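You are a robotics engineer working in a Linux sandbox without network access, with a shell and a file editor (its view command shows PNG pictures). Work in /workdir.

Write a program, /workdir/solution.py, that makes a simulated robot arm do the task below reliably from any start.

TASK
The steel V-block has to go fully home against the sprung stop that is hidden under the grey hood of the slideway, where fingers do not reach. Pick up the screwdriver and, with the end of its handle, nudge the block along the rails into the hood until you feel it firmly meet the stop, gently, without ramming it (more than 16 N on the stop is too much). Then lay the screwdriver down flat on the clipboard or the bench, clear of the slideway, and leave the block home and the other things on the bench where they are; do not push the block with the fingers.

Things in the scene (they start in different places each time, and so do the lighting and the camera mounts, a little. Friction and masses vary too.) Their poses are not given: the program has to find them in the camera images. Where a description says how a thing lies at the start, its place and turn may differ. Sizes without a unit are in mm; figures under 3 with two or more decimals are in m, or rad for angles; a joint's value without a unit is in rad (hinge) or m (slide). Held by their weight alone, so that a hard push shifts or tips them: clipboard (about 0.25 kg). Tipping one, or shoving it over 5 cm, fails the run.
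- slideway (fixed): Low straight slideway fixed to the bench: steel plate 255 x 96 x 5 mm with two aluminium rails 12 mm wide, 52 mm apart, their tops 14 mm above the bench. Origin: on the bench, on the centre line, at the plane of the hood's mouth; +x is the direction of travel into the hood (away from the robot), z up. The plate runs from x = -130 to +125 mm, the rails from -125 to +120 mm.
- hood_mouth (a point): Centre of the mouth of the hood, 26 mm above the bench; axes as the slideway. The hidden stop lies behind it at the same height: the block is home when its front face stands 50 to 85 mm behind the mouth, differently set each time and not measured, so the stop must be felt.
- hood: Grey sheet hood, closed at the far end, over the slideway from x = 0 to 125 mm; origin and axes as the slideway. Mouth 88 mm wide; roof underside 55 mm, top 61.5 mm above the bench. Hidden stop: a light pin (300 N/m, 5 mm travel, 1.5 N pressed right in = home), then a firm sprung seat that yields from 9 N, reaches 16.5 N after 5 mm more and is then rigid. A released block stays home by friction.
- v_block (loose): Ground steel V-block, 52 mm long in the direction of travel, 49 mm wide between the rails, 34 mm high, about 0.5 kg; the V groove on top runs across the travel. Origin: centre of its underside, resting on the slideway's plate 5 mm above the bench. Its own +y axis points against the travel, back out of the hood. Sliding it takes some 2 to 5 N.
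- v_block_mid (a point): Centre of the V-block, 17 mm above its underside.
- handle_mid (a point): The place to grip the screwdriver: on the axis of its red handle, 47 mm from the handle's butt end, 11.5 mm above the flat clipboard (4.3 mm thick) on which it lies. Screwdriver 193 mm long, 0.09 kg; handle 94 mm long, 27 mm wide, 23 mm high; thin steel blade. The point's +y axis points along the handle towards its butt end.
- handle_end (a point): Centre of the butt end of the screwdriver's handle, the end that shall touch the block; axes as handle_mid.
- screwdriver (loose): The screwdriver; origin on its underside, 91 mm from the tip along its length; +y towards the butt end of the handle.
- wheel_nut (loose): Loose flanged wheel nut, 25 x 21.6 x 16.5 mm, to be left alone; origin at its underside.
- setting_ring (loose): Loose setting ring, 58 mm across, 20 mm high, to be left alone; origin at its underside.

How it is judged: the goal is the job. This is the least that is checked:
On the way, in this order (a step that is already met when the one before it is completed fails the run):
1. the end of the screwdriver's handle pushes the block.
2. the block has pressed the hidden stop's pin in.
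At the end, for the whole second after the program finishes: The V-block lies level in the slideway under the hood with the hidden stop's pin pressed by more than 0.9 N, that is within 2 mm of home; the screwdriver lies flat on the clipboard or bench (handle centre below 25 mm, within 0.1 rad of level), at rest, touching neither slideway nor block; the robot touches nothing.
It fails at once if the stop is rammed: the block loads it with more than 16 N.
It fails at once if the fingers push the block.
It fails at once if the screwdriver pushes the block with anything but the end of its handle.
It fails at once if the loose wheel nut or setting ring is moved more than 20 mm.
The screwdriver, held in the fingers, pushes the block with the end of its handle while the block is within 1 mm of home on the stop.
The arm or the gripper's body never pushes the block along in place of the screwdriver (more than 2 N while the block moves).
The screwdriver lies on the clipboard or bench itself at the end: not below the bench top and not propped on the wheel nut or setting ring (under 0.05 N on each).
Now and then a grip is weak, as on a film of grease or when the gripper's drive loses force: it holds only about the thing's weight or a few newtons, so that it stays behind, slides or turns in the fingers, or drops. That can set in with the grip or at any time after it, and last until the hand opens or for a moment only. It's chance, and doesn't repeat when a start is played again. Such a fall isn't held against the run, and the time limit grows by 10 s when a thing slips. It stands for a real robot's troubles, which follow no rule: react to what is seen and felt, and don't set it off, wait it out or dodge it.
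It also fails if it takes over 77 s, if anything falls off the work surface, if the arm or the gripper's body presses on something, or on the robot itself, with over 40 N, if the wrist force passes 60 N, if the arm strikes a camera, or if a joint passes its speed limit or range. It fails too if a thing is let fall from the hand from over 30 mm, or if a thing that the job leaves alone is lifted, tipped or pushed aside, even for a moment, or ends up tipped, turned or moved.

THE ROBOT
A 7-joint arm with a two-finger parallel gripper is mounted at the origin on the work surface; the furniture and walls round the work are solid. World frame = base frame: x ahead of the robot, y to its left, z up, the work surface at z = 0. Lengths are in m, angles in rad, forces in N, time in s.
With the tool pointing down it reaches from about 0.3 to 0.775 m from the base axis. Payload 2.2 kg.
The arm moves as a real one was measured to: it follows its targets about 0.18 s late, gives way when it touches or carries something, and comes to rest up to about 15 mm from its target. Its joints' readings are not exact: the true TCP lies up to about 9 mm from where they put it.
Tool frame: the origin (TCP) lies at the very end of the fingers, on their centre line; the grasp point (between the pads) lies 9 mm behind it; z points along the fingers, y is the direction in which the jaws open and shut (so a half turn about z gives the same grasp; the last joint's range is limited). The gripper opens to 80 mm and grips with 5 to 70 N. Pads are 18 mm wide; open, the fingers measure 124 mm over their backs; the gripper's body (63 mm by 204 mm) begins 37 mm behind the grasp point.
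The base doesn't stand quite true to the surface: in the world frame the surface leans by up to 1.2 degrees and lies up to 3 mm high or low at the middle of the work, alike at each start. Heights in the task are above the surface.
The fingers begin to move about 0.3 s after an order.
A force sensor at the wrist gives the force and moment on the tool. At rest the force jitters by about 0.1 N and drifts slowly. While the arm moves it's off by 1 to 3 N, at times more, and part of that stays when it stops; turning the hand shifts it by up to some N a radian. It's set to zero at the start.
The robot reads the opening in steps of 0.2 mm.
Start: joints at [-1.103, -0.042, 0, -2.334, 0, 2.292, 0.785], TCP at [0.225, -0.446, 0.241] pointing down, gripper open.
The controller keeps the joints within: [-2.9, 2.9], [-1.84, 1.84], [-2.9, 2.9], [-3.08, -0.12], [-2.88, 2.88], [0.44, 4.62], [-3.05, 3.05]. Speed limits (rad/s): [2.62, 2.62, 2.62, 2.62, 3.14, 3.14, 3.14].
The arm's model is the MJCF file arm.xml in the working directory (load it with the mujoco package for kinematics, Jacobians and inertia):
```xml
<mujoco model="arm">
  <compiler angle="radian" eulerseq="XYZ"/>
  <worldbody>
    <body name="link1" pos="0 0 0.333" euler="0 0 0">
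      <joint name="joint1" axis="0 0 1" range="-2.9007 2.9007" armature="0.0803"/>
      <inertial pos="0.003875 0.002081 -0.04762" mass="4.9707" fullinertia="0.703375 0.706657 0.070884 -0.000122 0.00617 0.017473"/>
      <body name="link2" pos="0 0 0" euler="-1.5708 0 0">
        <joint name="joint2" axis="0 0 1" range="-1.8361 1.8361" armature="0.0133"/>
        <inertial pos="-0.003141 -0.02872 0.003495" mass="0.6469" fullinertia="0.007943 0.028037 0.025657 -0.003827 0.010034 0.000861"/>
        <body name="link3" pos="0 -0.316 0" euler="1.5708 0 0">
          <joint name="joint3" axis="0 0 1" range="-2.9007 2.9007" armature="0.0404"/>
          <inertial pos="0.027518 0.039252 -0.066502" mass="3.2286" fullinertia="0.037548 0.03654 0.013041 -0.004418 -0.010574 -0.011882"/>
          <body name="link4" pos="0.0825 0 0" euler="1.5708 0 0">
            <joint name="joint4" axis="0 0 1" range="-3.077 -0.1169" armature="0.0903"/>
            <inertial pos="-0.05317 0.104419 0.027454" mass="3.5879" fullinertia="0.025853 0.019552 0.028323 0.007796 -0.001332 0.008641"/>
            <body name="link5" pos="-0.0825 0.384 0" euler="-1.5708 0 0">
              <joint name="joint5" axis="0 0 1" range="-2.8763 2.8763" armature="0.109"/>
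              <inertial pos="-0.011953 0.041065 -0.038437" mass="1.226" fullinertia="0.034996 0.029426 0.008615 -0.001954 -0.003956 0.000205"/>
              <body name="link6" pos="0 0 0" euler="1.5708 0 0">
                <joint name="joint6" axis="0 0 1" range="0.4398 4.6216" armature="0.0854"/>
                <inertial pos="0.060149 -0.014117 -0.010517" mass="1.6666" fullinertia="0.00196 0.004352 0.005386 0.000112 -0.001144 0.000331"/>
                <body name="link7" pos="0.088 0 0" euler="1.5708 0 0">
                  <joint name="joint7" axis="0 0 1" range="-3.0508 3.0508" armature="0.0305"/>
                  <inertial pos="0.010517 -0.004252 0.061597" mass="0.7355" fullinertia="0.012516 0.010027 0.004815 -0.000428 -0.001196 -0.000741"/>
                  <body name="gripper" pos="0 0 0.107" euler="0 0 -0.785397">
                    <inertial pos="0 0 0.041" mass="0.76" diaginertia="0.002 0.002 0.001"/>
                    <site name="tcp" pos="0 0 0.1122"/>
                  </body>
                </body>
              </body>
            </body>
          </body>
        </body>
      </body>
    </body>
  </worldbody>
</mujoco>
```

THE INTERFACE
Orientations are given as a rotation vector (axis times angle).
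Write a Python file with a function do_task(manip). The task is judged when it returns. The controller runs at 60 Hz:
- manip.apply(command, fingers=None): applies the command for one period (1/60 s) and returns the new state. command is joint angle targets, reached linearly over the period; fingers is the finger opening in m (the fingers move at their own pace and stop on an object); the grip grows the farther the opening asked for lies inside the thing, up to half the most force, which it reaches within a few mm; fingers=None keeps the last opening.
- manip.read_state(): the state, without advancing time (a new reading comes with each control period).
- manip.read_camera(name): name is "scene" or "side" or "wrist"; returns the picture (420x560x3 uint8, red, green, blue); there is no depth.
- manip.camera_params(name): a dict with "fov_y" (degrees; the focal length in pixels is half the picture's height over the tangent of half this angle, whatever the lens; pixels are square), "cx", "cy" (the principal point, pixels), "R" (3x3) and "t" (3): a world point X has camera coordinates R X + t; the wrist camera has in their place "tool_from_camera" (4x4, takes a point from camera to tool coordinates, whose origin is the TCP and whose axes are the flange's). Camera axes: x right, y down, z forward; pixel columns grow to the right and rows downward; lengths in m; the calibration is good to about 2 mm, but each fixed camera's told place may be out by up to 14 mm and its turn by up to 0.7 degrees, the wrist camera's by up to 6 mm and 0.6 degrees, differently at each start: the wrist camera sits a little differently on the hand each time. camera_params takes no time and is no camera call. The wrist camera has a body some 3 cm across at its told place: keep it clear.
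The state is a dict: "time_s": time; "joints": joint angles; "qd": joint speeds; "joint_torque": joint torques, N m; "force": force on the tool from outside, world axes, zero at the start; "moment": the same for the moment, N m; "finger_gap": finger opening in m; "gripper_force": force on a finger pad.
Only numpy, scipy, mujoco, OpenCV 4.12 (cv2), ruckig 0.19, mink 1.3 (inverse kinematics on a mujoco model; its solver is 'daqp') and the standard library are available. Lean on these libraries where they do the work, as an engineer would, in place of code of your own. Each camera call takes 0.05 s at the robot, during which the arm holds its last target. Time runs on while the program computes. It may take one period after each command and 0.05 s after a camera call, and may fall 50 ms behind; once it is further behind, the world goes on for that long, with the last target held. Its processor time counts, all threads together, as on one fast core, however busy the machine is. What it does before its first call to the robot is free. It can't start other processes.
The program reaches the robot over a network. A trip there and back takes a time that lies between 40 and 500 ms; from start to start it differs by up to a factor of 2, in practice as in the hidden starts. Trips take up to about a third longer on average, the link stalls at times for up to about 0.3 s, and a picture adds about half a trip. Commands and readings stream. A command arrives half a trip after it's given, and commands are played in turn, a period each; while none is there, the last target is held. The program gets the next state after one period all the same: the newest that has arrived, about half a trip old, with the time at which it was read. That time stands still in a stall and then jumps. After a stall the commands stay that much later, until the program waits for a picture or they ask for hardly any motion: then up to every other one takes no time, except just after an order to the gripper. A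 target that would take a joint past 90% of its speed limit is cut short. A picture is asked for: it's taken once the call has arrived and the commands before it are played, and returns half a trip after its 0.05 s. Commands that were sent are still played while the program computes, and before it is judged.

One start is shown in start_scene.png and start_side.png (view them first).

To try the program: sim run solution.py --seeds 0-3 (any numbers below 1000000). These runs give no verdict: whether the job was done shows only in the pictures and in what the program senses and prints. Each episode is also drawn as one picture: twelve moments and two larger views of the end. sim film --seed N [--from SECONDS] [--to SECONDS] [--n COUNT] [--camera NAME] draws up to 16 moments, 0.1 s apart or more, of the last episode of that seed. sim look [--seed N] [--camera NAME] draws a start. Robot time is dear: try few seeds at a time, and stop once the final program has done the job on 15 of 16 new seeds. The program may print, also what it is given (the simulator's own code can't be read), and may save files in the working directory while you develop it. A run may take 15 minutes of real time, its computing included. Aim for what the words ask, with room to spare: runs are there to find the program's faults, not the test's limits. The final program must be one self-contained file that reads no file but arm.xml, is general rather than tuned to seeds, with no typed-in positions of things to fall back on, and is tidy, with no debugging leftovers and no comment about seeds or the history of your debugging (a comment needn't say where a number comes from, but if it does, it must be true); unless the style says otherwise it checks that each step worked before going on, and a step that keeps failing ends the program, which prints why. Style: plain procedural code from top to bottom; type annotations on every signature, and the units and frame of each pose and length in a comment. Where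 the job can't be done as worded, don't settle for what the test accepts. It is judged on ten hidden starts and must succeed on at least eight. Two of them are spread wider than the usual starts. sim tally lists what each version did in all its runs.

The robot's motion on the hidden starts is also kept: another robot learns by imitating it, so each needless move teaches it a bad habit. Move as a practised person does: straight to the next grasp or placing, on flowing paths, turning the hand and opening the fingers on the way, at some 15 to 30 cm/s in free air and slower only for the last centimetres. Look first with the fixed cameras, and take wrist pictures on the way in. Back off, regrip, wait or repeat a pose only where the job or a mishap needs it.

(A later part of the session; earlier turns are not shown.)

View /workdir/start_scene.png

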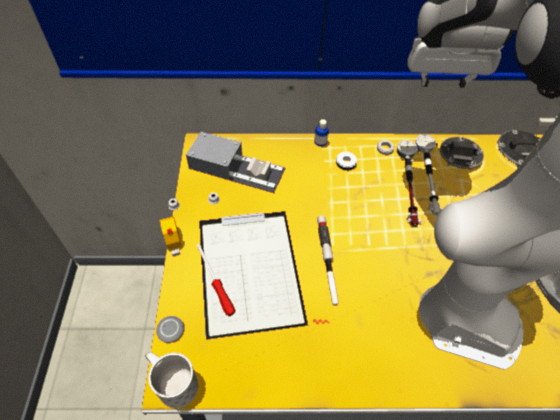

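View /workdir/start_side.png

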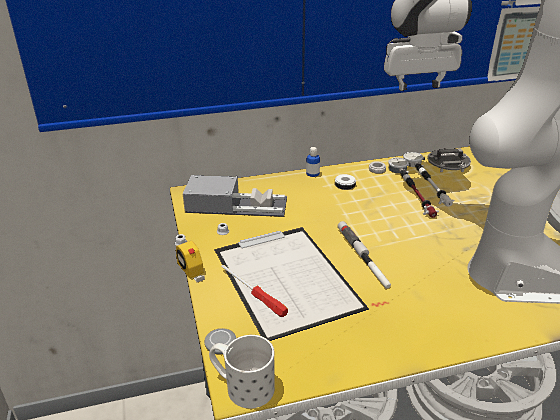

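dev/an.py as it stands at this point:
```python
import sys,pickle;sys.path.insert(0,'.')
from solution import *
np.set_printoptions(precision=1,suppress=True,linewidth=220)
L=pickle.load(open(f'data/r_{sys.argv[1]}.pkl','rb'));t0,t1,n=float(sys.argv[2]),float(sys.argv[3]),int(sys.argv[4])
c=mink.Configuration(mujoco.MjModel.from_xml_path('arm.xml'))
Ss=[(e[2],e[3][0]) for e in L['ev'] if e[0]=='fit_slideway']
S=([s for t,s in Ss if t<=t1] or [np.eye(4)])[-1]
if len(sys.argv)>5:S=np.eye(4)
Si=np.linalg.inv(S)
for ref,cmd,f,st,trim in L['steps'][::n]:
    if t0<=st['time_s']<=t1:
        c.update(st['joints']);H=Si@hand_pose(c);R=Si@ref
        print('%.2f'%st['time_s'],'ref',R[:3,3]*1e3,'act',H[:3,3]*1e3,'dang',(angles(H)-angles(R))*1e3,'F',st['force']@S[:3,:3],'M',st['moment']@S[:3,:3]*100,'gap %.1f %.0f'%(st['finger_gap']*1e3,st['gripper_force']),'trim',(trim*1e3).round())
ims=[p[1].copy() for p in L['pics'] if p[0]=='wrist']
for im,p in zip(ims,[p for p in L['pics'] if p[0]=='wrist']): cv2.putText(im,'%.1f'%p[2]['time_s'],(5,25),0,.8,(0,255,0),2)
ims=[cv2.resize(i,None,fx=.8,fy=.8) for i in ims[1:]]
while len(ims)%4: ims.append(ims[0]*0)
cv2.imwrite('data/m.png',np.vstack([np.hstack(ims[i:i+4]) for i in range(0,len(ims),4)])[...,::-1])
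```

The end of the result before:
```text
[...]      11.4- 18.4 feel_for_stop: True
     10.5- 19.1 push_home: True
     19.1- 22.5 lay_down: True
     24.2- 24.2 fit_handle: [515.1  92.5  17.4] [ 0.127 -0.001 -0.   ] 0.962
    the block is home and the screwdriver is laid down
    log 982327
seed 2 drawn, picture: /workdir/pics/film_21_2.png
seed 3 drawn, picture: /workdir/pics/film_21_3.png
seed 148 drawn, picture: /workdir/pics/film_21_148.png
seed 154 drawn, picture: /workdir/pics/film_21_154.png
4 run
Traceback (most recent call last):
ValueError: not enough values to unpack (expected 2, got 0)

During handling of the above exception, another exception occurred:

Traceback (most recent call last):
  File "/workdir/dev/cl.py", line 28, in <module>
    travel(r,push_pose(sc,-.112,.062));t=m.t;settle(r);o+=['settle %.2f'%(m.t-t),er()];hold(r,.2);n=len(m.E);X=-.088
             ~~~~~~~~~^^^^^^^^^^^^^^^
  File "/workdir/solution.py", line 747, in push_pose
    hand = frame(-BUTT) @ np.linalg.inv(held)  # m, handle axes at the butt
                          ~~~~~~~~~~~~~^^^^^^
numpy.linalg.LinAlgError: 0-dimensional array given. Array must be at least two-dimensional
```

View /workdir/pics/film_21_148.png

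```bash
cd /workdir; python dev/an.py 801245 10 18.3 12 | cut -c1-150; python dev/an.py 047598 16.5 21.6 9 | cut -c1-150; python dev/an.py 047598 4 7 8 w| cut -c1-150;  python dev/an.py 937176 4 7 8 w| cut -c1-150; python dev/an.py 982327 10 13 8 | cut -c1-150
```

View /workdir/data/m.png

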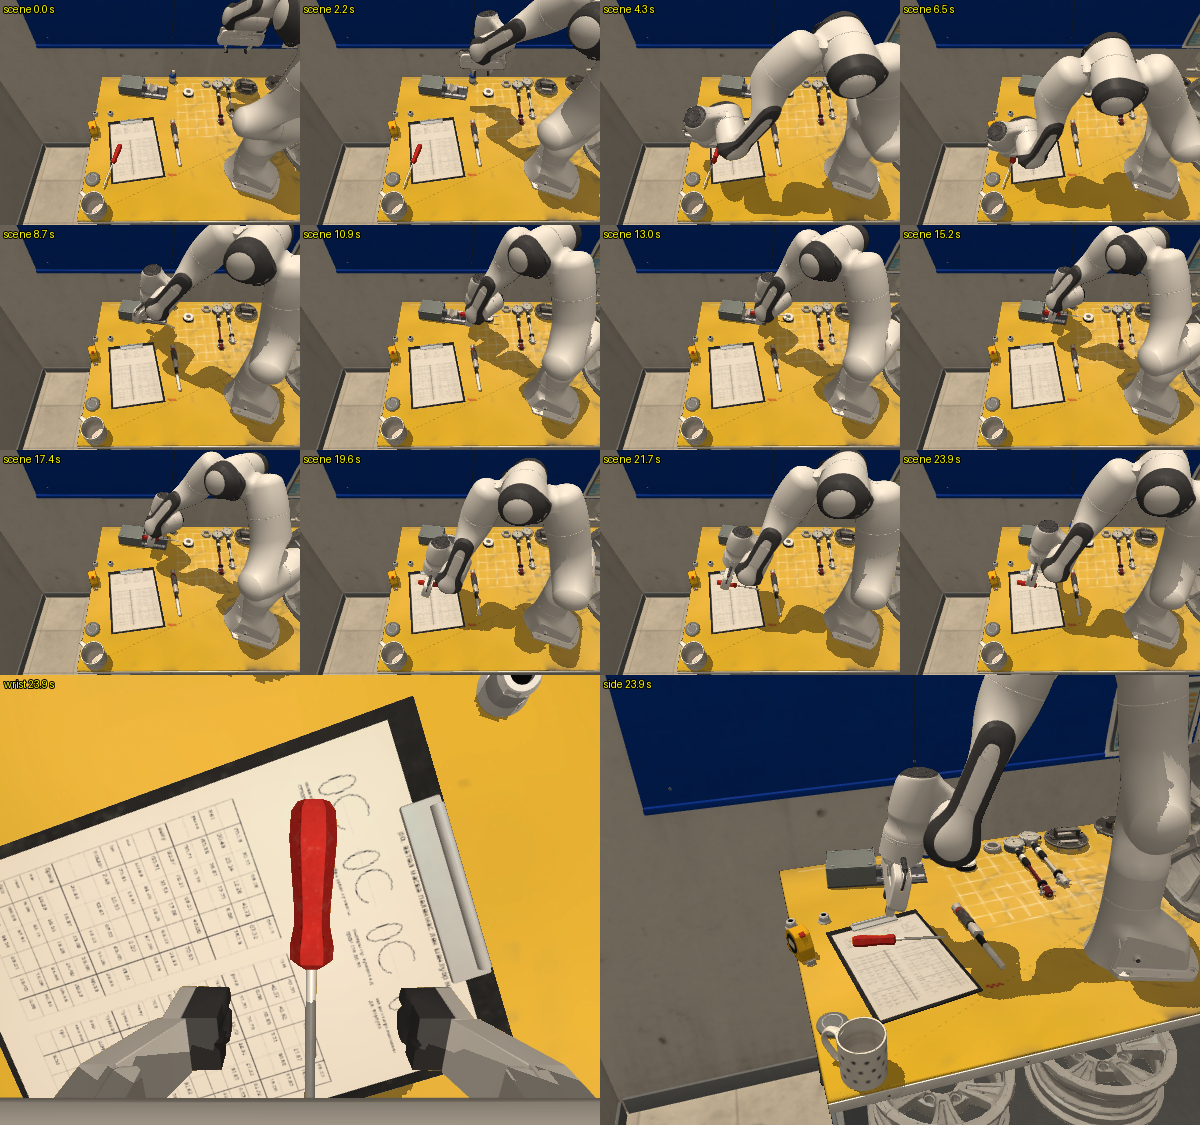

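```text
10.26 ref [-148.1   -4.5   73.3] act [-145.3    0.5   74.5] dang [ 6.6 -2.2  6.8] F [ 0.5 -0.3 -0.7] M [36.9 26.1 -2.1] gap 24.8 35 trim [ 1. -7.  6. 
10.45 ref [-145.5   -3.    54.7] act [-145.2    1.1   72.4] dang [ 5.8 -4.  15.2] F [ 1.2 -0.4  0.4] M [35.4 24.7 -2.1] gap 24.8 35 trim [ 0. -7.  2. 
10.66 ref [-142.1   -2.    35.1] act [-144.1    2.8   56.5] dang [ 4.  -1.1 11.1] F [ 1.8 -0.3 -0.3] M [39.6 25.3 -2.4] gap 24.8 35 trim [-0. -4.  0. 
10.86 ref [-135.8   -1.6   24.7] act [-142.6    2.7   36.3] dang [1.  1.9 6.4] F [-0.2 -0.5 -0.4] M [40.2 26.6 -1.1] gap 24.8 35 trim [-2. -2. -0.  2.
11.06 ref [-130.1   -1.6   24.7] act [-137.5    1.4   24.3] dang [-20.6  -1.8   6.3] F [-0.2 -0.4 -1. ] M [44.5 27.  -2.6] gap 24.8 35 trim [-4. -2. -
11.26 ref [-124.1   -1.6   24.7] act [-130.7   -1.6   25.1] dang [-31.1  -7.5   3.6] F [ 0.9 -0.5 -0.4] M [39.8 23.8 -1.3] gap 24.8 35 trim [ -5.  -2.
11.47 ref [-118.1   -1.6   24.7] act [-126.7   -2.6   25.2] dang [-29.3  -0.8   6.3] F [-2.2  0.2  0.1] M [47.7 77.5 -9.6] gap 24.8 35 trim [ -6.  -2.
11.64 ref [-112.1   -1.6   24.7] act [-124.8   -3.2   25.3] dang [-26.9   2.7   6.5] F [-2.8 -0.4  0.4] M [ 36.8  84.6 -15.2] gap 24.8 35 trim [ -8.  
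11.86 ref [-106.1   -1.6   24.7] act [-118.8   -3.2   25.4] dang [-18.    2.5   4. ] F [-2.9 -0.1 -0. ] M [ 32.6  82.2 -16.8] gap 24.8 35 trim [-10.  
12.06 ref [-100.1   -1.6   24.7] act [-112.7   -2.9   25.2] dang [-8.9  1.2  1.1] F [-2.9 -0.3  0.1] M [ 29.8  83.  -17.4] gap 24.8 35 trim [-12.  -1.
12.26 ref [-94.1  -1.6  24.7] act [-107.    -2.8   25.2] dang [-0.7  0.9 -1. ] F [-2.5 -0.5  1.1] M [ 29.3  83.6 -18.6] gap 24.8 35 trim [-13.  -1.   
12.46 ref [-88.1  -1.6  24.7] act [-101.3   -2.7   25.2] dang [ 5.7  1.3 -2.1] F [-2.8 -0.3  1.7] M [ 28.   82.9 -19.1] gap 24.8 35 trim [-13.  -1.   
12.66 ref [-82.1  -1.5  24.4] act [-95.5  -2.4  25.1] dang [ 10.    7.  -15.4] F [-3.2 -0.2  0.5] M [ 28.7  83.5 -18.6] gap 24.8 35 trim [-13.  -1.   
12.85 ref [-78.6  -1.4  24. ] act [-90.5  -2.5  24.9] dang [ 11.3  13.1 -26.5] F [-3.1 -0.6  0.6] M [ 36.7  80.3 -14. ] gap 24.8 35 trim [ -8.  -1.   
13.21 ref [-73.6  -1.2  23.5] act [-88.2  -3.7  24.5] dang [ 22.3  20.  -40.4] F [-3.2 -0.5  1.3] M [ 17.7  90.9 -20.3] gap 24.8 35 trim [ -6.  -1.   
13.42 ref [-67.6  -1.   22.8] act [-85.7  -2.5  24.2] dang [ 34.4  29.4 -62.9] F [-3.3 -0.8  0.8] M [ 18.4  91.4 -18.2] gap 24.8 35 trim [ -4.  -1.   
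13.62 ref [-61.6  -0.7  22.2] act [-81.6  -1.5  23.3] dang [ 27.9  32.2 -65.5] F [-2.2 -0.2  0.5] M [ 18.7  91.8 -15.6] gap 24.8 35 trim [-3. -1.  4. 
13.81 ref [-56.3  -0.6  21.7] act [-76.   -0.6  22.6] dang [ 16.4  31.  -57.7] F [-3.3 -0.6  0. ] M [ 12.9  92.9 -11.6] gap 24.8 35 trim [-4. -1.  5. 
14.02 ref [-52.3  -0.6  21.7] act [-69.5   0.1  21.6] dang [ -0.3  18.3 -20.3] F [-1.5 -0.6  1. ] M [12.5 91.5 -9. ] gap 24.8 35 trim [-7. -1.  7. -5.
14.21 ref [-49.   -0.5  21.6] act [-64.    0.4  21. ] dang [-4.4 11.3 -3.8] F [-2.8 -0.8 -0.2] M [ 8.5 91.5 -6. ] gap 24.8 35 trim [-9. -1.  8. -7.  1
14.76 ref [-45.8  -0.4  21.2] act [-55.   -0.2  20.3] dang [-16.1   5.7  -8.4] F [-2.3  0.2 -0.4] M [22.5 87.7  2.5] gap 24.8 35 trim [ -7.  -2.   6. 
14.96 ref [-42.5  -0.2  20.8] act [-53.5  -0.3  20.1] dang [ -1.7   9.1 -21.5] F [-2.8 -0.4 -0.2] M [ 8.7 92.8 -2.1] gap 24.8 35 trim [ -6.  -3.   5. 
15.16 ref [-39.3  -0.1  20.5] act [-50.6  -0.3  19.9] dang [  6.8   9.4 -23.5] F [-2.2 -0.  -0.1] M [ 4.3 92.2 -2.5] gap 24.8 35 trim [ -6.  -4.   5. 
15.35 ref [-36.1  -0.1  20.5] act [-47.4  -0.3  19.7] dang [ 7.   3.1 -7. ] F [-2.1 -0.9 -0.9] M [-0.2 93.9 -2.1] gap 24.8 35 trim [ -7.  -5.   6.  -9
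15.54 ref [-32.8  -0.1  20.5] act [-44.2  -0.4  19.6] dang [ 1.3  0.1 -1.8] F [-2.5 -0.3 -0.5] M [  6.8 103.9   2.9] gap 24.8 35 trim [ -6.  -6.   6. 
15.75 ref [-29.6  -0.1  20.5] act [-41.    0.9  19.6] dang [-4.4  0.7  1. ] F [-3.2 -0.5 -0.9] M [ -3.  114.   -3.4] gap 24.8 35 trim [ -5.  -7.   5. 
15.96 ref [-26.4  -0.1  20.5] act [-40.2   0.5  19.6] dang [ 4.6  6.9 -3.3] F [-5.5 -0.4 -0.3] M [ -0.  160.3  -2.2] gap 24.8 35 trim [ -8.  -7.   7. 
16.17 ref [-23.5  -0.1  20.5] act [-40.1   0.1  19.7] dang [ 9.9 12.2 -4.2] F [-7.3 -0.2  0.3] M [  5.8 189.1   0.5] gap 24.8 35 trim [-13.  -8.  12. 
16.35 ref [-21.5  -0.1  20.5] act [-40.    0.   19.6] dang [ 9.6 14.1 -2.5] F [-8.1 -0.2  0.4] M [ 10.9 207.9   3.2] gap 24.8 35 trim [-19.  -8.  17. 
16.55 ref [-19.2  -0.1  20.5] act [-40.    0.   19.6] dang [ 8.5 14.6 -1.7] F [-8.6  0.2  0.5] M [ 14.4 216.    5.9] gap 24.8 35 trim [-25.  -9.  23. 
16.76 ref [-17.1  -0.1  20.5] act [-39.9  -0.   19.4] dang [ 7.3 14.6 -1.4] F [-9.7  0.3  0.7] M [ 19.9 236.    7.7] gap 24.8 35 trim [-30. -10.  29. 
16.95 ref [-22.7  -0.3  20.5] act [-39.9  -0.   19.3] dang [ 5.5 13.8  0.9] F [-10.3   0.6   0.8] M [ 27.7 248.8  12. ] gap 24.8 35 trim [-28.  -4.  3
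17.15 ref [-47.5  -0.5  20.2] act [-39.9  -0.1  19.3] dang [-6.8 -4.5 43.2] F [-9.7  1.3  0.4] M [ 33.1 243.1  15.9] gap 24.8 35 trim [-15.   2.  21. 
17.36 ref [-68.6  -1.1  29.3] act [-40.4  -0.8  20. ] dang [-10.4 -53.1 111.5] F [ 0.7 -0.2  0.1] M [ 6.  39.6 -0.3] gap 24.8 35 trim [-4.  1.  7.  1.
17.56 ref [-70.6  -1.2  55.5] act [-51.3   0.2  19.6] dang [ 15.1 -37.2  47.5] F [ 0.1 -0.6 -1.1] M [22.2 34.6 -1. ] gap 24.8 35 trim [-1.  0.  2.  1.
17.76 ref [-67.4   1.9  91.4] act [-62.8  -2.2  37.3] dang [  7.3 -11.8  -9.2] F [ 0.2 -0.4 -1.8] M [26.2 34.6 -2.9] gap 24.8 35 trim [-1. -1.  1.  0.
17.82 ref [-46.   39.6 118.4] act [-63.7  -3.   45.9] dang [  8.3   9.7 -29.4] F [ 0.1  0.2 -1. ] M [28.9 35.2 -2.3] gap 24.8 35 trim [-1. -1.  0. -0.
18.16 ref [-24.   88.4 124.7] act [-53.5  11.1 109.4] dang [  9.5  29.9 -43.5] F [ 0.6 -2.5  2.5] M [ 6.9 35.4 -4. ] gap 24.8 35 trim [-1. -0.  0. -1.
16.53 ref [-8.3 -0.1 20.5] act [-23.5   0.6  20.3] dang [1.6 3.9 0.9] F [-4.8 -0.2 -0.6] M [  2.  124.8   0.3] gap 24.8 35 trim [ -7.  -8.  14.  -7.  
16.68 ref [-5.8 -0.1 20.5] act [-22.6   0.6  20.1] dang [0.9 6.5 1.7] F [-6.4 -0.1  0. ] M [  7.4 147.9   4.2] gap 24.8 35 trim [ -8.  -8.  15.  -8.  
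16.82 ref [-3.6 -0.1 20.5] act [-22.5   0.6  19.8] dang [0.5 9.8 2.5] F [-7.9  0.2  0.3] M [ 10.  177.1   6.4] gap 24.8 35 trim [-10.  -9.  17.  -9.  
16.98 ref [-1.6 -0.1 20.5] act [-22.5   0.6  19.8] dang [-0.  12.8  3.3] F [-9.2  0.4  1. ] M [ 12.5 200.1   8.3] gap 24.8 35 trim [-13.  -9.  19. -11
17.13 ref [ 0.1 -0.1 20.5] act [-22.4   0.6  19.6] dang [-0.4 15.2  3.9] F [-10.7   0.6   1.2] M [ 15.1 223.1  10.9] gap 24.8 35 trim [-17.  -9.  23. 
17.28 ref [-3.4 -0.1 20.5] act [-22.4   0.6  19.5] dang [-0.4 16.4  3.9] F [-11.5   0.5   1.3] M [ 17.2 243.8  12.7] gap 24.8 35 trim [-16.  -5.  24. 
17.43 ref [-18.6  -0.3  20.3] act [-22.4   0.5  19.4] dang [-0.  16.7  3.2] F [-12.5   0.6   1.9] M [ 19.5 257.9  12.6] gap 24.8 35 trim [-11.   2.  2
17.58 ref [-39.3  -0.4  20.5] act [-22.4   0.5  19.3] dang [ 0.2 16.8  2.7] F [-12.6   0.9   1.8] M [ 22.  261.5  15.6] gap 24.8 35 trim [ -6.   3.  1
17.73 ref [-60.   -0.3  21.7] act [-22.6   0.7  19.5] dang [-10.3   6.7   4.9] F [-4.9  1.9 -0.1] M [ 41.1 135.9  20.7] gap 24.8 35 trim [-3.  2.  6. 
17.88 ref [-71.1  -0.2  36.8] act [-24.4  -0.3  20.7] dang [-16.4 -18.2   0.8] F [ 0.1  0.6 -0.9] M [ 6.9 30.   1.2] gap 24.8 35 trim [-2.  1.  3.  2.
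18.02 ref [-71.4  -0.5  57.5] act [-37.6  -2.3  19.2] dang [-15.5 -19.4  -1.3] F [ 0.3 -1.3 -0.7] M [ 5.3 37.8  0.2] gap 24.8 35 trim [-2. -0.  1.  0.
18.18 ref [-69.8  -0.1  85. ] act [-59.3  -3.3  19.7] dang [-12.8 -10.7  -2. ] F [-0.5 -1.6 -2.9] M [ 5.  63.5  0.9] gap 24.8 35 trim [-1. -1.  0. -0.
18.32 ref [-61.5  17.9 116.7] act [-66.1  -2.5  36.7] dang [-6.6 -6.5 -1.4] F [ 0.4  1.3 -0.1] M [ 9.  46.   1.3] gap 24.8 35 trim [-0. -1.  0. -0. -1
18.48 ref [-48.   54.3 127.1] act [-65.  -2.  62.] dang [0.4 8.9 3.7] F [-0.1  0.9 -0.8] M [ 4.4 46.5 -0.5] gap 24.8 35 trim [-0. -0. -0. -0. -1. -0. 
18.63 ref [-36.7  93.1 128.4] act [-60.6   2.5  94.2] dang [15.7 24.1 -2.2] F [-1.1 -2.3 -0.2] M [-17.4  49.6  -4.8] gap 24.8 35 trim [-0. -0. -0. -0.
18.77 ref [-27.9 132.3 123.4] act [-50.   29.6 120.1] dang [27.2 37.8 -8.5] F [-0.6 -1.5 -0.2] M [-6.  37.2 -1.9] gap 24.8 35 trim [-0. -0. -0. -0.  0
18.93 ref [-21.8 170.2 110.9] act [-39.4  73.  127.1] dang [22.  49.  -9.6] F [ 0.5 -0.1  0.2] M [ 8.8 42.6  1.2] gap 24.8 35 trim [ 0. -0. -0. -0.  0
19.07 ref [-18.6 203.2  87.9] act [-32.3 113.6 126.9] dang [ 14.   47.7 -13.9] F [ 0.3 -0.5 -0.1] M [ 7.4 43.5  0.7] gap 24.8 35 trim [-0. -0. -0. -0.
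19.22 ref [-18.9 223.8  55.9] act [-26.8 149.3 120.3] dang [  8.5  42.1 -16. ] F [ 0.3 -1.  -0.8] M [ 7.  41.9  0.3] gap 24.8 35 trim [-0.  0. -0. -0.
19.36 ref [-21.2 230.4  30.3] act [-24.4 183.3 105.6] dang [  6.7  31.7 -13.9] F [-0.5 -1.6  0.3] M [ 8.9 46.4  1.6] gap 24.8 35 trim [ 0.  0. -0.  0.
19.52 ref [-23.  231.6  17.4] act [-24.  214.7  79.2] dang [ 4.3 19.  -7.2] F [ 1.  -0.3 -0.8] M [14.5 47.2  4.2] gap 24.8 35 trim [-0.  1. -1.  1.  1
19.68 ref [-23.4 231.8  14. ] act [-26.3 228.9  46.3] dang [-2.6 12.1 -2.3] F [ 0.2  1.4 -1.1] M [11.7 55.5  3.1] gap 24.8 35 trim [-2.  1. -2.  4.  2
19.83 ref [-23.4 231.9  11. ] act [-28.5 230.8  22.1] dang [-13.7  10.6  -0. ] F [ 0.9 -1.5 -2. ] M [ 6.8 57.9  1.6] gap 24.8 35 trim [ -5.   2.  -1. 
19.97 ref [-23.4 231.9   9.2] act [-28.1 229.3  13.2] dang [-34.    9.9   5.6] F [-1.4  0.1 -1.1] M [ 5.2 56.   0. ] gap 24.8 35 trim [ -7.   3.   1. 
20.13 ref [-23.4 231.9   9.5] act [-25.2 227.4  12.4] dang [-45.8   6.5   9.2] F [-1.1  0.1  0.3] M [ 9.  65.6  1.7] gap 24.8 35 trim [ -7.   5.   2. 
20.27 ref [-23.4 231.8  12.2] act [-23.2 226.7  12.2] dang [-49.3   4.1  10.6] F [-2.   0.2  1.6] M [ 6.1 79.3  1.7] gap 24.8 35 trim [ -6.   5.   3. 
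20.43 ref [-23.4 231.8  12.2] act [-21.9 226.8  12.1] dang [-50.1   1.9  11.7] F [-2.5 -0.6  2.1] M [-3.3 86.7 -0.5] gap 24.8 35 trim [ -3.   6.   3. 
20.57 ref [-23.4 231.8  12.2] act [-21.1 227.1  12.6] dang [-49.7   0.2  12.3] F [-1.2 -0.5  0.2] M [-1.9 70.  -1.7] gap 24.8 35 trim [ -1.   6.   3. 
20.73 ref [-23.4 231.8  12.2] act [-21.2 228.7  12.8] dang [-31.5  -0.7   7.6] F [-1.2 -0.3 -0.5] M [ 3.7 49.8  0.2] gap 32.4 0 trim [  1.   6.   3.  
20.88 ref [-23.5 231.8  13.8] act [-21.4 231.7  12.9] dang [-11.7  -2.4   3.3] F [-0.1  0.3  0.2] M [ 4.1 48.8 -0.9] gap 47.0 0 trim [  2.   6.   2.  
21.02 ref [-24.3 231.5  26.2] act [-21.6 233.7  13. ] dang [  2.3 -10.5   1.2] F [-0.6  0.3 -0.5] M [ 3.8 49.3  0.8] gap 53.7 0 trim [  1.   6.   2.  
21.18 ref [-27.6 230.8  51.7] act [-21.7 235.   13. ] dang [ 13.  -26.9  -0.1] F [ 0.1  0.1 -0.4] M [ 2.7 50.9  0.2] gap 54.1 0 trim [  0.   3.   1.  
21.32 ref [-34.7 229.9  82. ] act [-20.1 236.6  16.4] dang [ 24.7 -51.4  -2.5] F [-0.4  0.6 -2.1] M [ 3.2 53.6 -0.1] gap 54.1 0 trim [  0.   1.   0.  
21.48 ref [-41.3 229.4 101.7] act [-18.  237.7  30.5] dang [ 45.3 -60.8  -9.9] F [ 0.9  1.8 -0.3] M [ 7.  50.8  2.6] gap 54.1 0 trim [-0.  1.  0.  1. 
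4.10 ref [505.1 152.6 108. ] act [501.9 151.  108.8] dang [-59.4   2.9  13.6] F [ 0.2  0.1 -0.2] M [ 31.8 -30.8   2. ] gap 54.1 0 trim [-0.  0. -1.  0
4.22 ref [505.1 152.6 108. ] act [502.5 155.3 107.1] dang [ 8.1 -2.   0.9] F [ 0.7  0.2 -0.4] M [ 31.6 -30.1   1.1] gap 54.1 0 trim [-1.  0. -3.  2.  
4.53 ref [505.1 152.6 107.9] act [504.7 152.9 107.2] dang [30.6 -6.6  0.2] F [-0.1 -0.4  0.1] M [ 25.7 -31.7   0.8] gap 54.1 0 trim [-2. -0. -3.  2.  
4.67 ref [505.7 151.4 102.6] act [504.9 153.2 107.2] dang [33.  -7.   0.6] F [-0.  -0.3 -0.2] M [ 28.4 -32.2   0.7] gap 54.1 0 trim [-4. -1. -3.  2.  
4.80 ref [506.7 147.8  87. ] act [504.6 152.5 105.9] dang [37.  -9.4 -0. ] F [-0.2 -0.  -0.5] M [ 28.5 -29.4   1. ] gap 54.1 0 trim [-5. -1. -3.  1. 1
4.92 ref [506.6 142.3  62.9] act [505.3 149.   98.5] dang [ 37.6 -11.2  -0. ] F [ 0.5  0.3 -0.5] M [ 29.1 -28.    0.4] gap 54.1 0 trim [-5. -2. -2.  0
5.08 ref [504.4 137.6  41.2] act [507.8 140.8  77.2] dang [24.8 -8.4  1.1] F [ 1.8 -1.8  0.6] M [ 25.2 -32.3   1.6] gap 54.1 0 trim [-3. -2. -1.  0.  
5.19 ref [502.2 135.1  29.2] act [508.3 134.9  54.8] dang [ 4.6 -4.6  4.9] F [ 0.4 -0.8  0.3] M [ 22.9 -36.9   1.5] gap 54.1 0 trim [-1. -2.  0. -0.  
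5.34 ref [500.9 133.9  22.4] act [504.8 132.2  32.6] dang [-11.4  -0.7   7.8] F [-0.3 -0.5 -0.7] M [ 26.6 -32.8   0.8] gap 54.1 0 trim [ 0. -2.  1. -1
5.47 ref [499.4 132.4  14.6] act [502.6 131.9  24.7] dang [-17.1   0.7   8.9] F [-0.1 -0.1 -0.6] M [ 25.  -31.4   0.7] gap 54.1 0 trim [ 2. -2.  1. -1
5.61 ref [498.2 131.3   8.4] act [500.8 131.5  19. ] dang [-18.3   0.5   8.5] F [ 0.3 -0.3  0.3] M [ 26.2 -31.    0.8] gap 54.1 0 trim [ 2. -2.  1. -1
5.74 ref [498.1 131.2   7.9] act [498.8 131.1  12.4] dang [-16.7   0.4   7.3] F [-0.2  0.   0.1] M [ 24.2 -31.3   1.1] gap 54.1 0 trim [ 3. -1.  0. -0
5.85 ref [498.1 131.2   7.9] act [497.9 130.9   8.7] dang [-15.8   0.8   6.8] F [-0.1 -0.2 -0.5] M [ 27.6 -31.9   1. ] gap 54.1 0 trim [  4.  -0.  -0.
6.00 ref [498.1 131.2   7.9] act [497.8 130.9   8. ] dang [-15.7   0.5   6.6] F [-0.2 -0.4 -0.2] M [ 26.4 -32.1   0.9] gap 54.1 0 trim [  4.   0.  -1.
6.14 ref [498.1 131.2   7.9] act [497.7 130.9   8. ] dang [-15.7   0.5   6.6] F [ 0.1 -0.5 -0.3] M [ 25.  -32.6   0.9] gap 52.4 0 trim [  5.   0.  -1.
6.28 ref [498.1 131.2   7.9] act [497.7 130.9   8. ] dang [-15.7   0.5   6.6] F [ 0.  -0.4 -0.3] M [ 26.5 -31.4   1.4] gap 40.8 0 trim [  5.   1.  -1.
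6.41 ref [498.1 131.2   7.9] act [497.7 130.9   8. ] dang [-15.6   0.5   6.6] F [-0.3  0.7  0.2] M [ 40.8 -17.2  -5.9] gap 27.5 0 trim [  6.   1.  -2.
6.54 ref [498.1 131.2   7.9] act [497.7 130.9   8. ] dang [-15.7   0.5   6.6] F [-0.9  0.1  1.8] M [28.1 -3.3 -5.7] gap 24.8 35 trim [  6.   2.  -2.  
6.67 ref [498.1 131.2   8.5] act [497.7 130.9   8. ] dang [-15.6   0.5   6.6] F [-0.7  0.   2. ] M [28.1 -3.2 -6.5] gap 24.8 35 trim [  7.   2.  -3.  
6.81 ref [498.8 131.4  16.4] act [497.7 130.9   8. ] dang [-15.6   0.6   6.4] F [-0.9  0.3  2. ] M [28.2 -3.4 -5.7] gap 24.8 35 trim [  7.   3.  -3.  
6.94 ref [499.9 131.7  35. ] act [498.4 131.1   9.3] dang [-3.4  2.1  3.9] F [-0.1 -0.1 -2.2] M [ 29.2 -35.9   0.2] gap 24.8 35 trim [  7.   3.  -3.  
4.10 ref [430.6 244.5 109.7] act [438.3 213.9 116.5] dang [-68.   20.4   3. ] F [-0.1  0.2 -0.2] M [-4.9 33.9  1.5] gap 54.1 0 trim [ 0.  0. -1.  0.  
4.26 ref [427.6 252.1 108.1] act [428.9 241.4 110.4] dang [-12.4  11.3  -1.1] F [1.2 1.2 0.1] M [-6.5 38.2  3.5] gap 54.1 0 trim [-0.  0. -2.  0.  3. 
4.39 ref [427.4 252.7 108. ] act [425.  252.5 107.4] dang [20.9  6.2 -5.2] F [-1.5  0.6 -0.4] M [-8.4 38.4  2.6] gap 54.1 0 trim [ 0.  0. -4.  1.  6. 
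4.71 ref [427.7 252.5 107.5] act [427.8 251.3 107. ] dang [ 25.9   3.4 -10. ] F [-0.1 -0.2  0.4] M [-18.2  33.3  -1.3] gap 54.1 0 trim [-1. -1. -4.  1
4.73 ref [431.6 250.3 100.9] act [427.9 251.2 107. ] dang [24.8  3.2 -9.6] F [0.2 0.1 0.4] M [-17.5  34.   -1.3] gap 54.1 0 trim [-2. -1. -2.  1. 13. 
4.97 ref [440.  245.7  84.9] act [428.2 251.  106.1] dang [23.   4.3 -9.2] F [-0.4  0.1 -0.4] M [-17.4  35.2  -0.7] gap 54.1 0 trim [-2. -1. -1.  0. 1
5.11 ref [449.9 240.9  61.2] act [429.2 250.  104.1] dang [17.8  5.5 -8.9] F [-0.5  0.  -0.4] M [-10.1  39.    3.1] gap 54.1 0 trim [-1. -1. -0.  0.  
5.24 ref [456.2 239.4  40.5] act [434.8 244.1  95.9] dang [-14.6   5.6  -1.3] F [-0.   0.7  0.4] M [-15.2  35.6  -0.6] gap 54.1 0 trim [-1. -0.  0.  0
5.35 ref [458.6 240.   29.2] act [441.5 238.4  82.2] dang [-25.2   5.7   1.1] F [ 0.1  0.4 -0.2] M [-18.   33.   -2.4] gap 54.1 0 trim [-0. -0.  0.  0
5.51 ref [460.3 241.   22. ] act [450.2 233.5  54.8] dang [-17.9   5.5  -0.2] F [-2.  -0.1 -0.4] M [-22.   32.5  -2.4] gap 54.1 0 trim [ 1. -1.  1.  1
5.62 ref [462.1 242.   14.3] act [453.6 234.3  38. ] dang [-10.8   5.   -0.3] F [-0.2  0.4 -0.4] M [-19.3  33.8  -1.6] gap 54.1 0 trim [ 2. -1.  2.  3
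5.77 ref [463.2 242.7   8.8] act [455.8 237.1  26.8] dang [-7.   4.7  0.9] F [-0.1 -0.3  0.6] M [-16.4  37.2  -0.3] gap 54.1 0 trim [ 2. -1.  2.  5. -
5.91 ref [463.3 242.8   8.5] act [458.7 239.   19.6] dang [-2.   4.7  0.4] F [ 0.2 -1.1  0.6] M [-20.2  34.8  -1.8] gap 54.1 0 trim [ 3. -1.  2.  6. -
6.04 ref [463.3 242.8   8.5] act [460.3 242.4  13.1] dang [ 9.7  3.8 -1.1] F [-0.6  0.9  0.3] M [-17.6  34.2  -1.3] gap 54.1 0 trim [ 3. -2.  2.  7. -
6.17 ref [463.3 242.8   8.5] act [461.  245.9   9.7] dang [20.1  2.1 -2.3] F [-0.1  0.6  0.1] M [-17.2  35.5   0.7] gap 54.1 0 trim [ 2. -2.  2.  7. -
6.31 ref [463.3 242.8   8.5] act [461.8 247.7   9.8] dang [25.3 -0.  -3.3] F [-0.2  0.5 -0.2] M [-16.9  35.8  -0.1] gap 54.1 0 trim [ 0. -2.  1.  7. -
6.42 ref [463.3 242.8   8.5] act [462.6 248.1  10.3] dang [26.  -1.6 -3.8] F [-0.1  0.1 -0.2] M [-17.5  34.8   0.2] gap 52.8 0 trim [-2. -2.  1.  6. -
6.58 ref [463.3 242.8   8.5] act [463.4 247.5  10.5] dang [25.  -2.3 -4.6] F [-0.   0.1 -0.5] M [-17.4  35.4  -0.6] gap 39.9 0 trim [-4. -1.  1.  5. -
6.70 ref [463.3 242.8   8.5] act [463.9 246.5  10.4] dang [23.7 -2.  -5.5] F [ 0.   0.4 -0.3] M [-18.1  34.6  -1.6] gap 27.5 0 trim [-6. -0.  1.  3. -
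6.83 ref [463.3 242.8   8.5] act [464.1 246.1  10.4] dang [23.2 -2.  -5.9] F [-0.6  0.9  0.6] M [-0.3 42.   4.5] gap 24.8 35 trim [-8.  0.  2.  2. -2.
6.97 ref [463.3 242.8   9.1] act [464.2 246.1  10.4] dang [23.1 -2.1 -6. ] F [-0.7  1.2  0.8] M [ 7.3 45.9  5. ] gap 24.8 35 trim [-11.   1.   2.   1.
10.12 ref [-163.2    5.6   76.5] act [-163.9    9.1   74. ] dang [8.2 3.5 2. ] F [-0.3  0.2 -0.6] M [ 3.2 35.6  0. ] gap 24.8 35 trim [ 1. -1. 12.  1.
10.68 ref [-163.     5.1   74.3] act [-160.9   11.5   75.4] dang [12.   1.1  5.6] F [ 0.3  0.1 -0.8] M [-0.1 35.3 -0.2] gap 24.8 35 trim [ 1. -2.  9. 
10.82 ref [-162.2    3.1   63.7] act [-161.    11.3   75. ] dang [17.9 10.3 12.2] F [ 0.5  0.3 -0.5] M [ 0.3 36.6  0.2] gap 24.8 35 trim [ 1. -3.  6. 
10.94 ref [-161.1    1.3   50.6] act [-161.1   10.    70.5] dang [16.2 13.3 15.1] F [1.3 1.3 0.9] M [ 3.4 34.4  0.6] gap 24.8 35 trim [ 1. -2.  3.  0.
11.06 ref [-159.7    0.3   37.5] act [-161.7    7.2   60.7] dang [ 6.9 10.8 12.7] F [ 0.5  1.  -0. ] M [ 1.7 38.6 -2. ] gap 24.8 35 trim [ 1. -1.  1. 
11.22 ref [-156.8   -0.1   25. ] act [-162.3    4.6   44.4] dang [1.2 7.1 6.7] F [-1.   0.5  0.1] M [ 3.3 40.5 -1. ] gap 24.8 35 trim [ 0. -1. -0.  1.
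11.34 ref [-152.5   -0.1   20.5] act [-161.4    3.6   31.7] dang [-0.9  5.3  3.7] F [-0.1 -0.1 -1.2] M [ 4.7 42.5 -1.3] gap 24.8 35 trim [-0. -0. -0. 
11.47 ref [-148.8   -0.1   20.5] act [-157.9    3.2   21.6] dang [-0.3  4.3  1.8] F [ 0.1 -0.2 -1.8] M [ 6.  44.6 -0.9] gap 24.8 35 trim [-3. -1.  1. 
11.62 ref [-144.8   -0.1   20.5] act [-152.2    2.4   19.8] dang [ 0.3  0.4 -0.4] F [ 0.6  0.8 -0.5] M [ 5.9 40.9 -0.3] gap 24.8 35 trim [-5. -2.  2. 
11.73 ref [-140.8   -0.1   20.5] act [-148.     1.5   20.4] dang [ 0.2 -1.1 -0.7] F [ 0.8  0.8 -0.9] M [ 5.4 40.1 -0.5] gap 24.8 35 trim [-6. -2.  2. 
11.88 ref [-136.8   -0.1   20.5] act [-144.     0.6   20.9] dang [-0.1  2.5  1.7] F [-2.4  0.8  0. ] M [13.6 86.2  5.2] gap 24.8 35 trim [-6. -2.  2. 
12.02 ref [-132.8   -0.1   20.5] act [-143.3    0.2   20.5] dang [0.1 8.7 3.7] F [-3.1  0.7  0.4] M [18.1 96.7  7.7] gap 24.8 35 trim [-7. -2.  3.  3.
12.14 ref [-128.8   -0.1   20.5] act [-141.    -0.1   20.8] dang [ 0.  10.2  3.8] F [-3.2  1.2  0.1] M [13.  96.2  6. ] gap 24.8 35 trim [ -8.  -1.   
12.27 ref [-124.8   -0.1   20.5] act [-137.6   -0.2   20.8] dang [-0.3  9.4  3.3] F [-1.9  0.4  0.3] M [ 9.2 94.9  4. ] gap 24.8 35 trim [-10.  -1.   
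12.42 ref [-120.8   -0.1   20.5] act [-133.    -0.4   20.6] dang [-0.7  6.6  2.1] F [-2.4  0.2 -0. ] M [ 9.1 94.6  1.7] gap 24.8 35 trim [-11.  -0.   
12.53 ref [-116.8   -0.1   20.5] act [-129.5   -0.6   20.5] dang [-0.9  4.4  1.2] F [-2.4  0.2  0.3] M [ 8.6 95.1  1.2] gap 24.8 35 trim [-12.  -0.   
12.67 ref [-112.8   -0.1   20.5] act [-125.5   -0.6   20.4] dang [-0.9  2.3  0.5] F [-2.2  0.7  0.5] M [ 6.8 95.   0.3] gap 24.8 35 trim [-13.  -0.   
12.81 ref [-108.8   -0.1   20.5] act [-121.3   -0.6   20.3] dang [-0.9  0.8  0. ] F [-2.6  0.8  1.1] M [ 5.5 94.9 -0.2] gap 24.8 35 trim [-13.  -0.   
12.94 ref [-104.8   -0.1   20.5] act [-117.3   -0.6   20.3] dang [-0.7  0.1 -0.1] F [-3.   0.4 -0.1] M [ 4.7 94.6 -1.5] gap 24.8 35 trim [-13.  -0.
```

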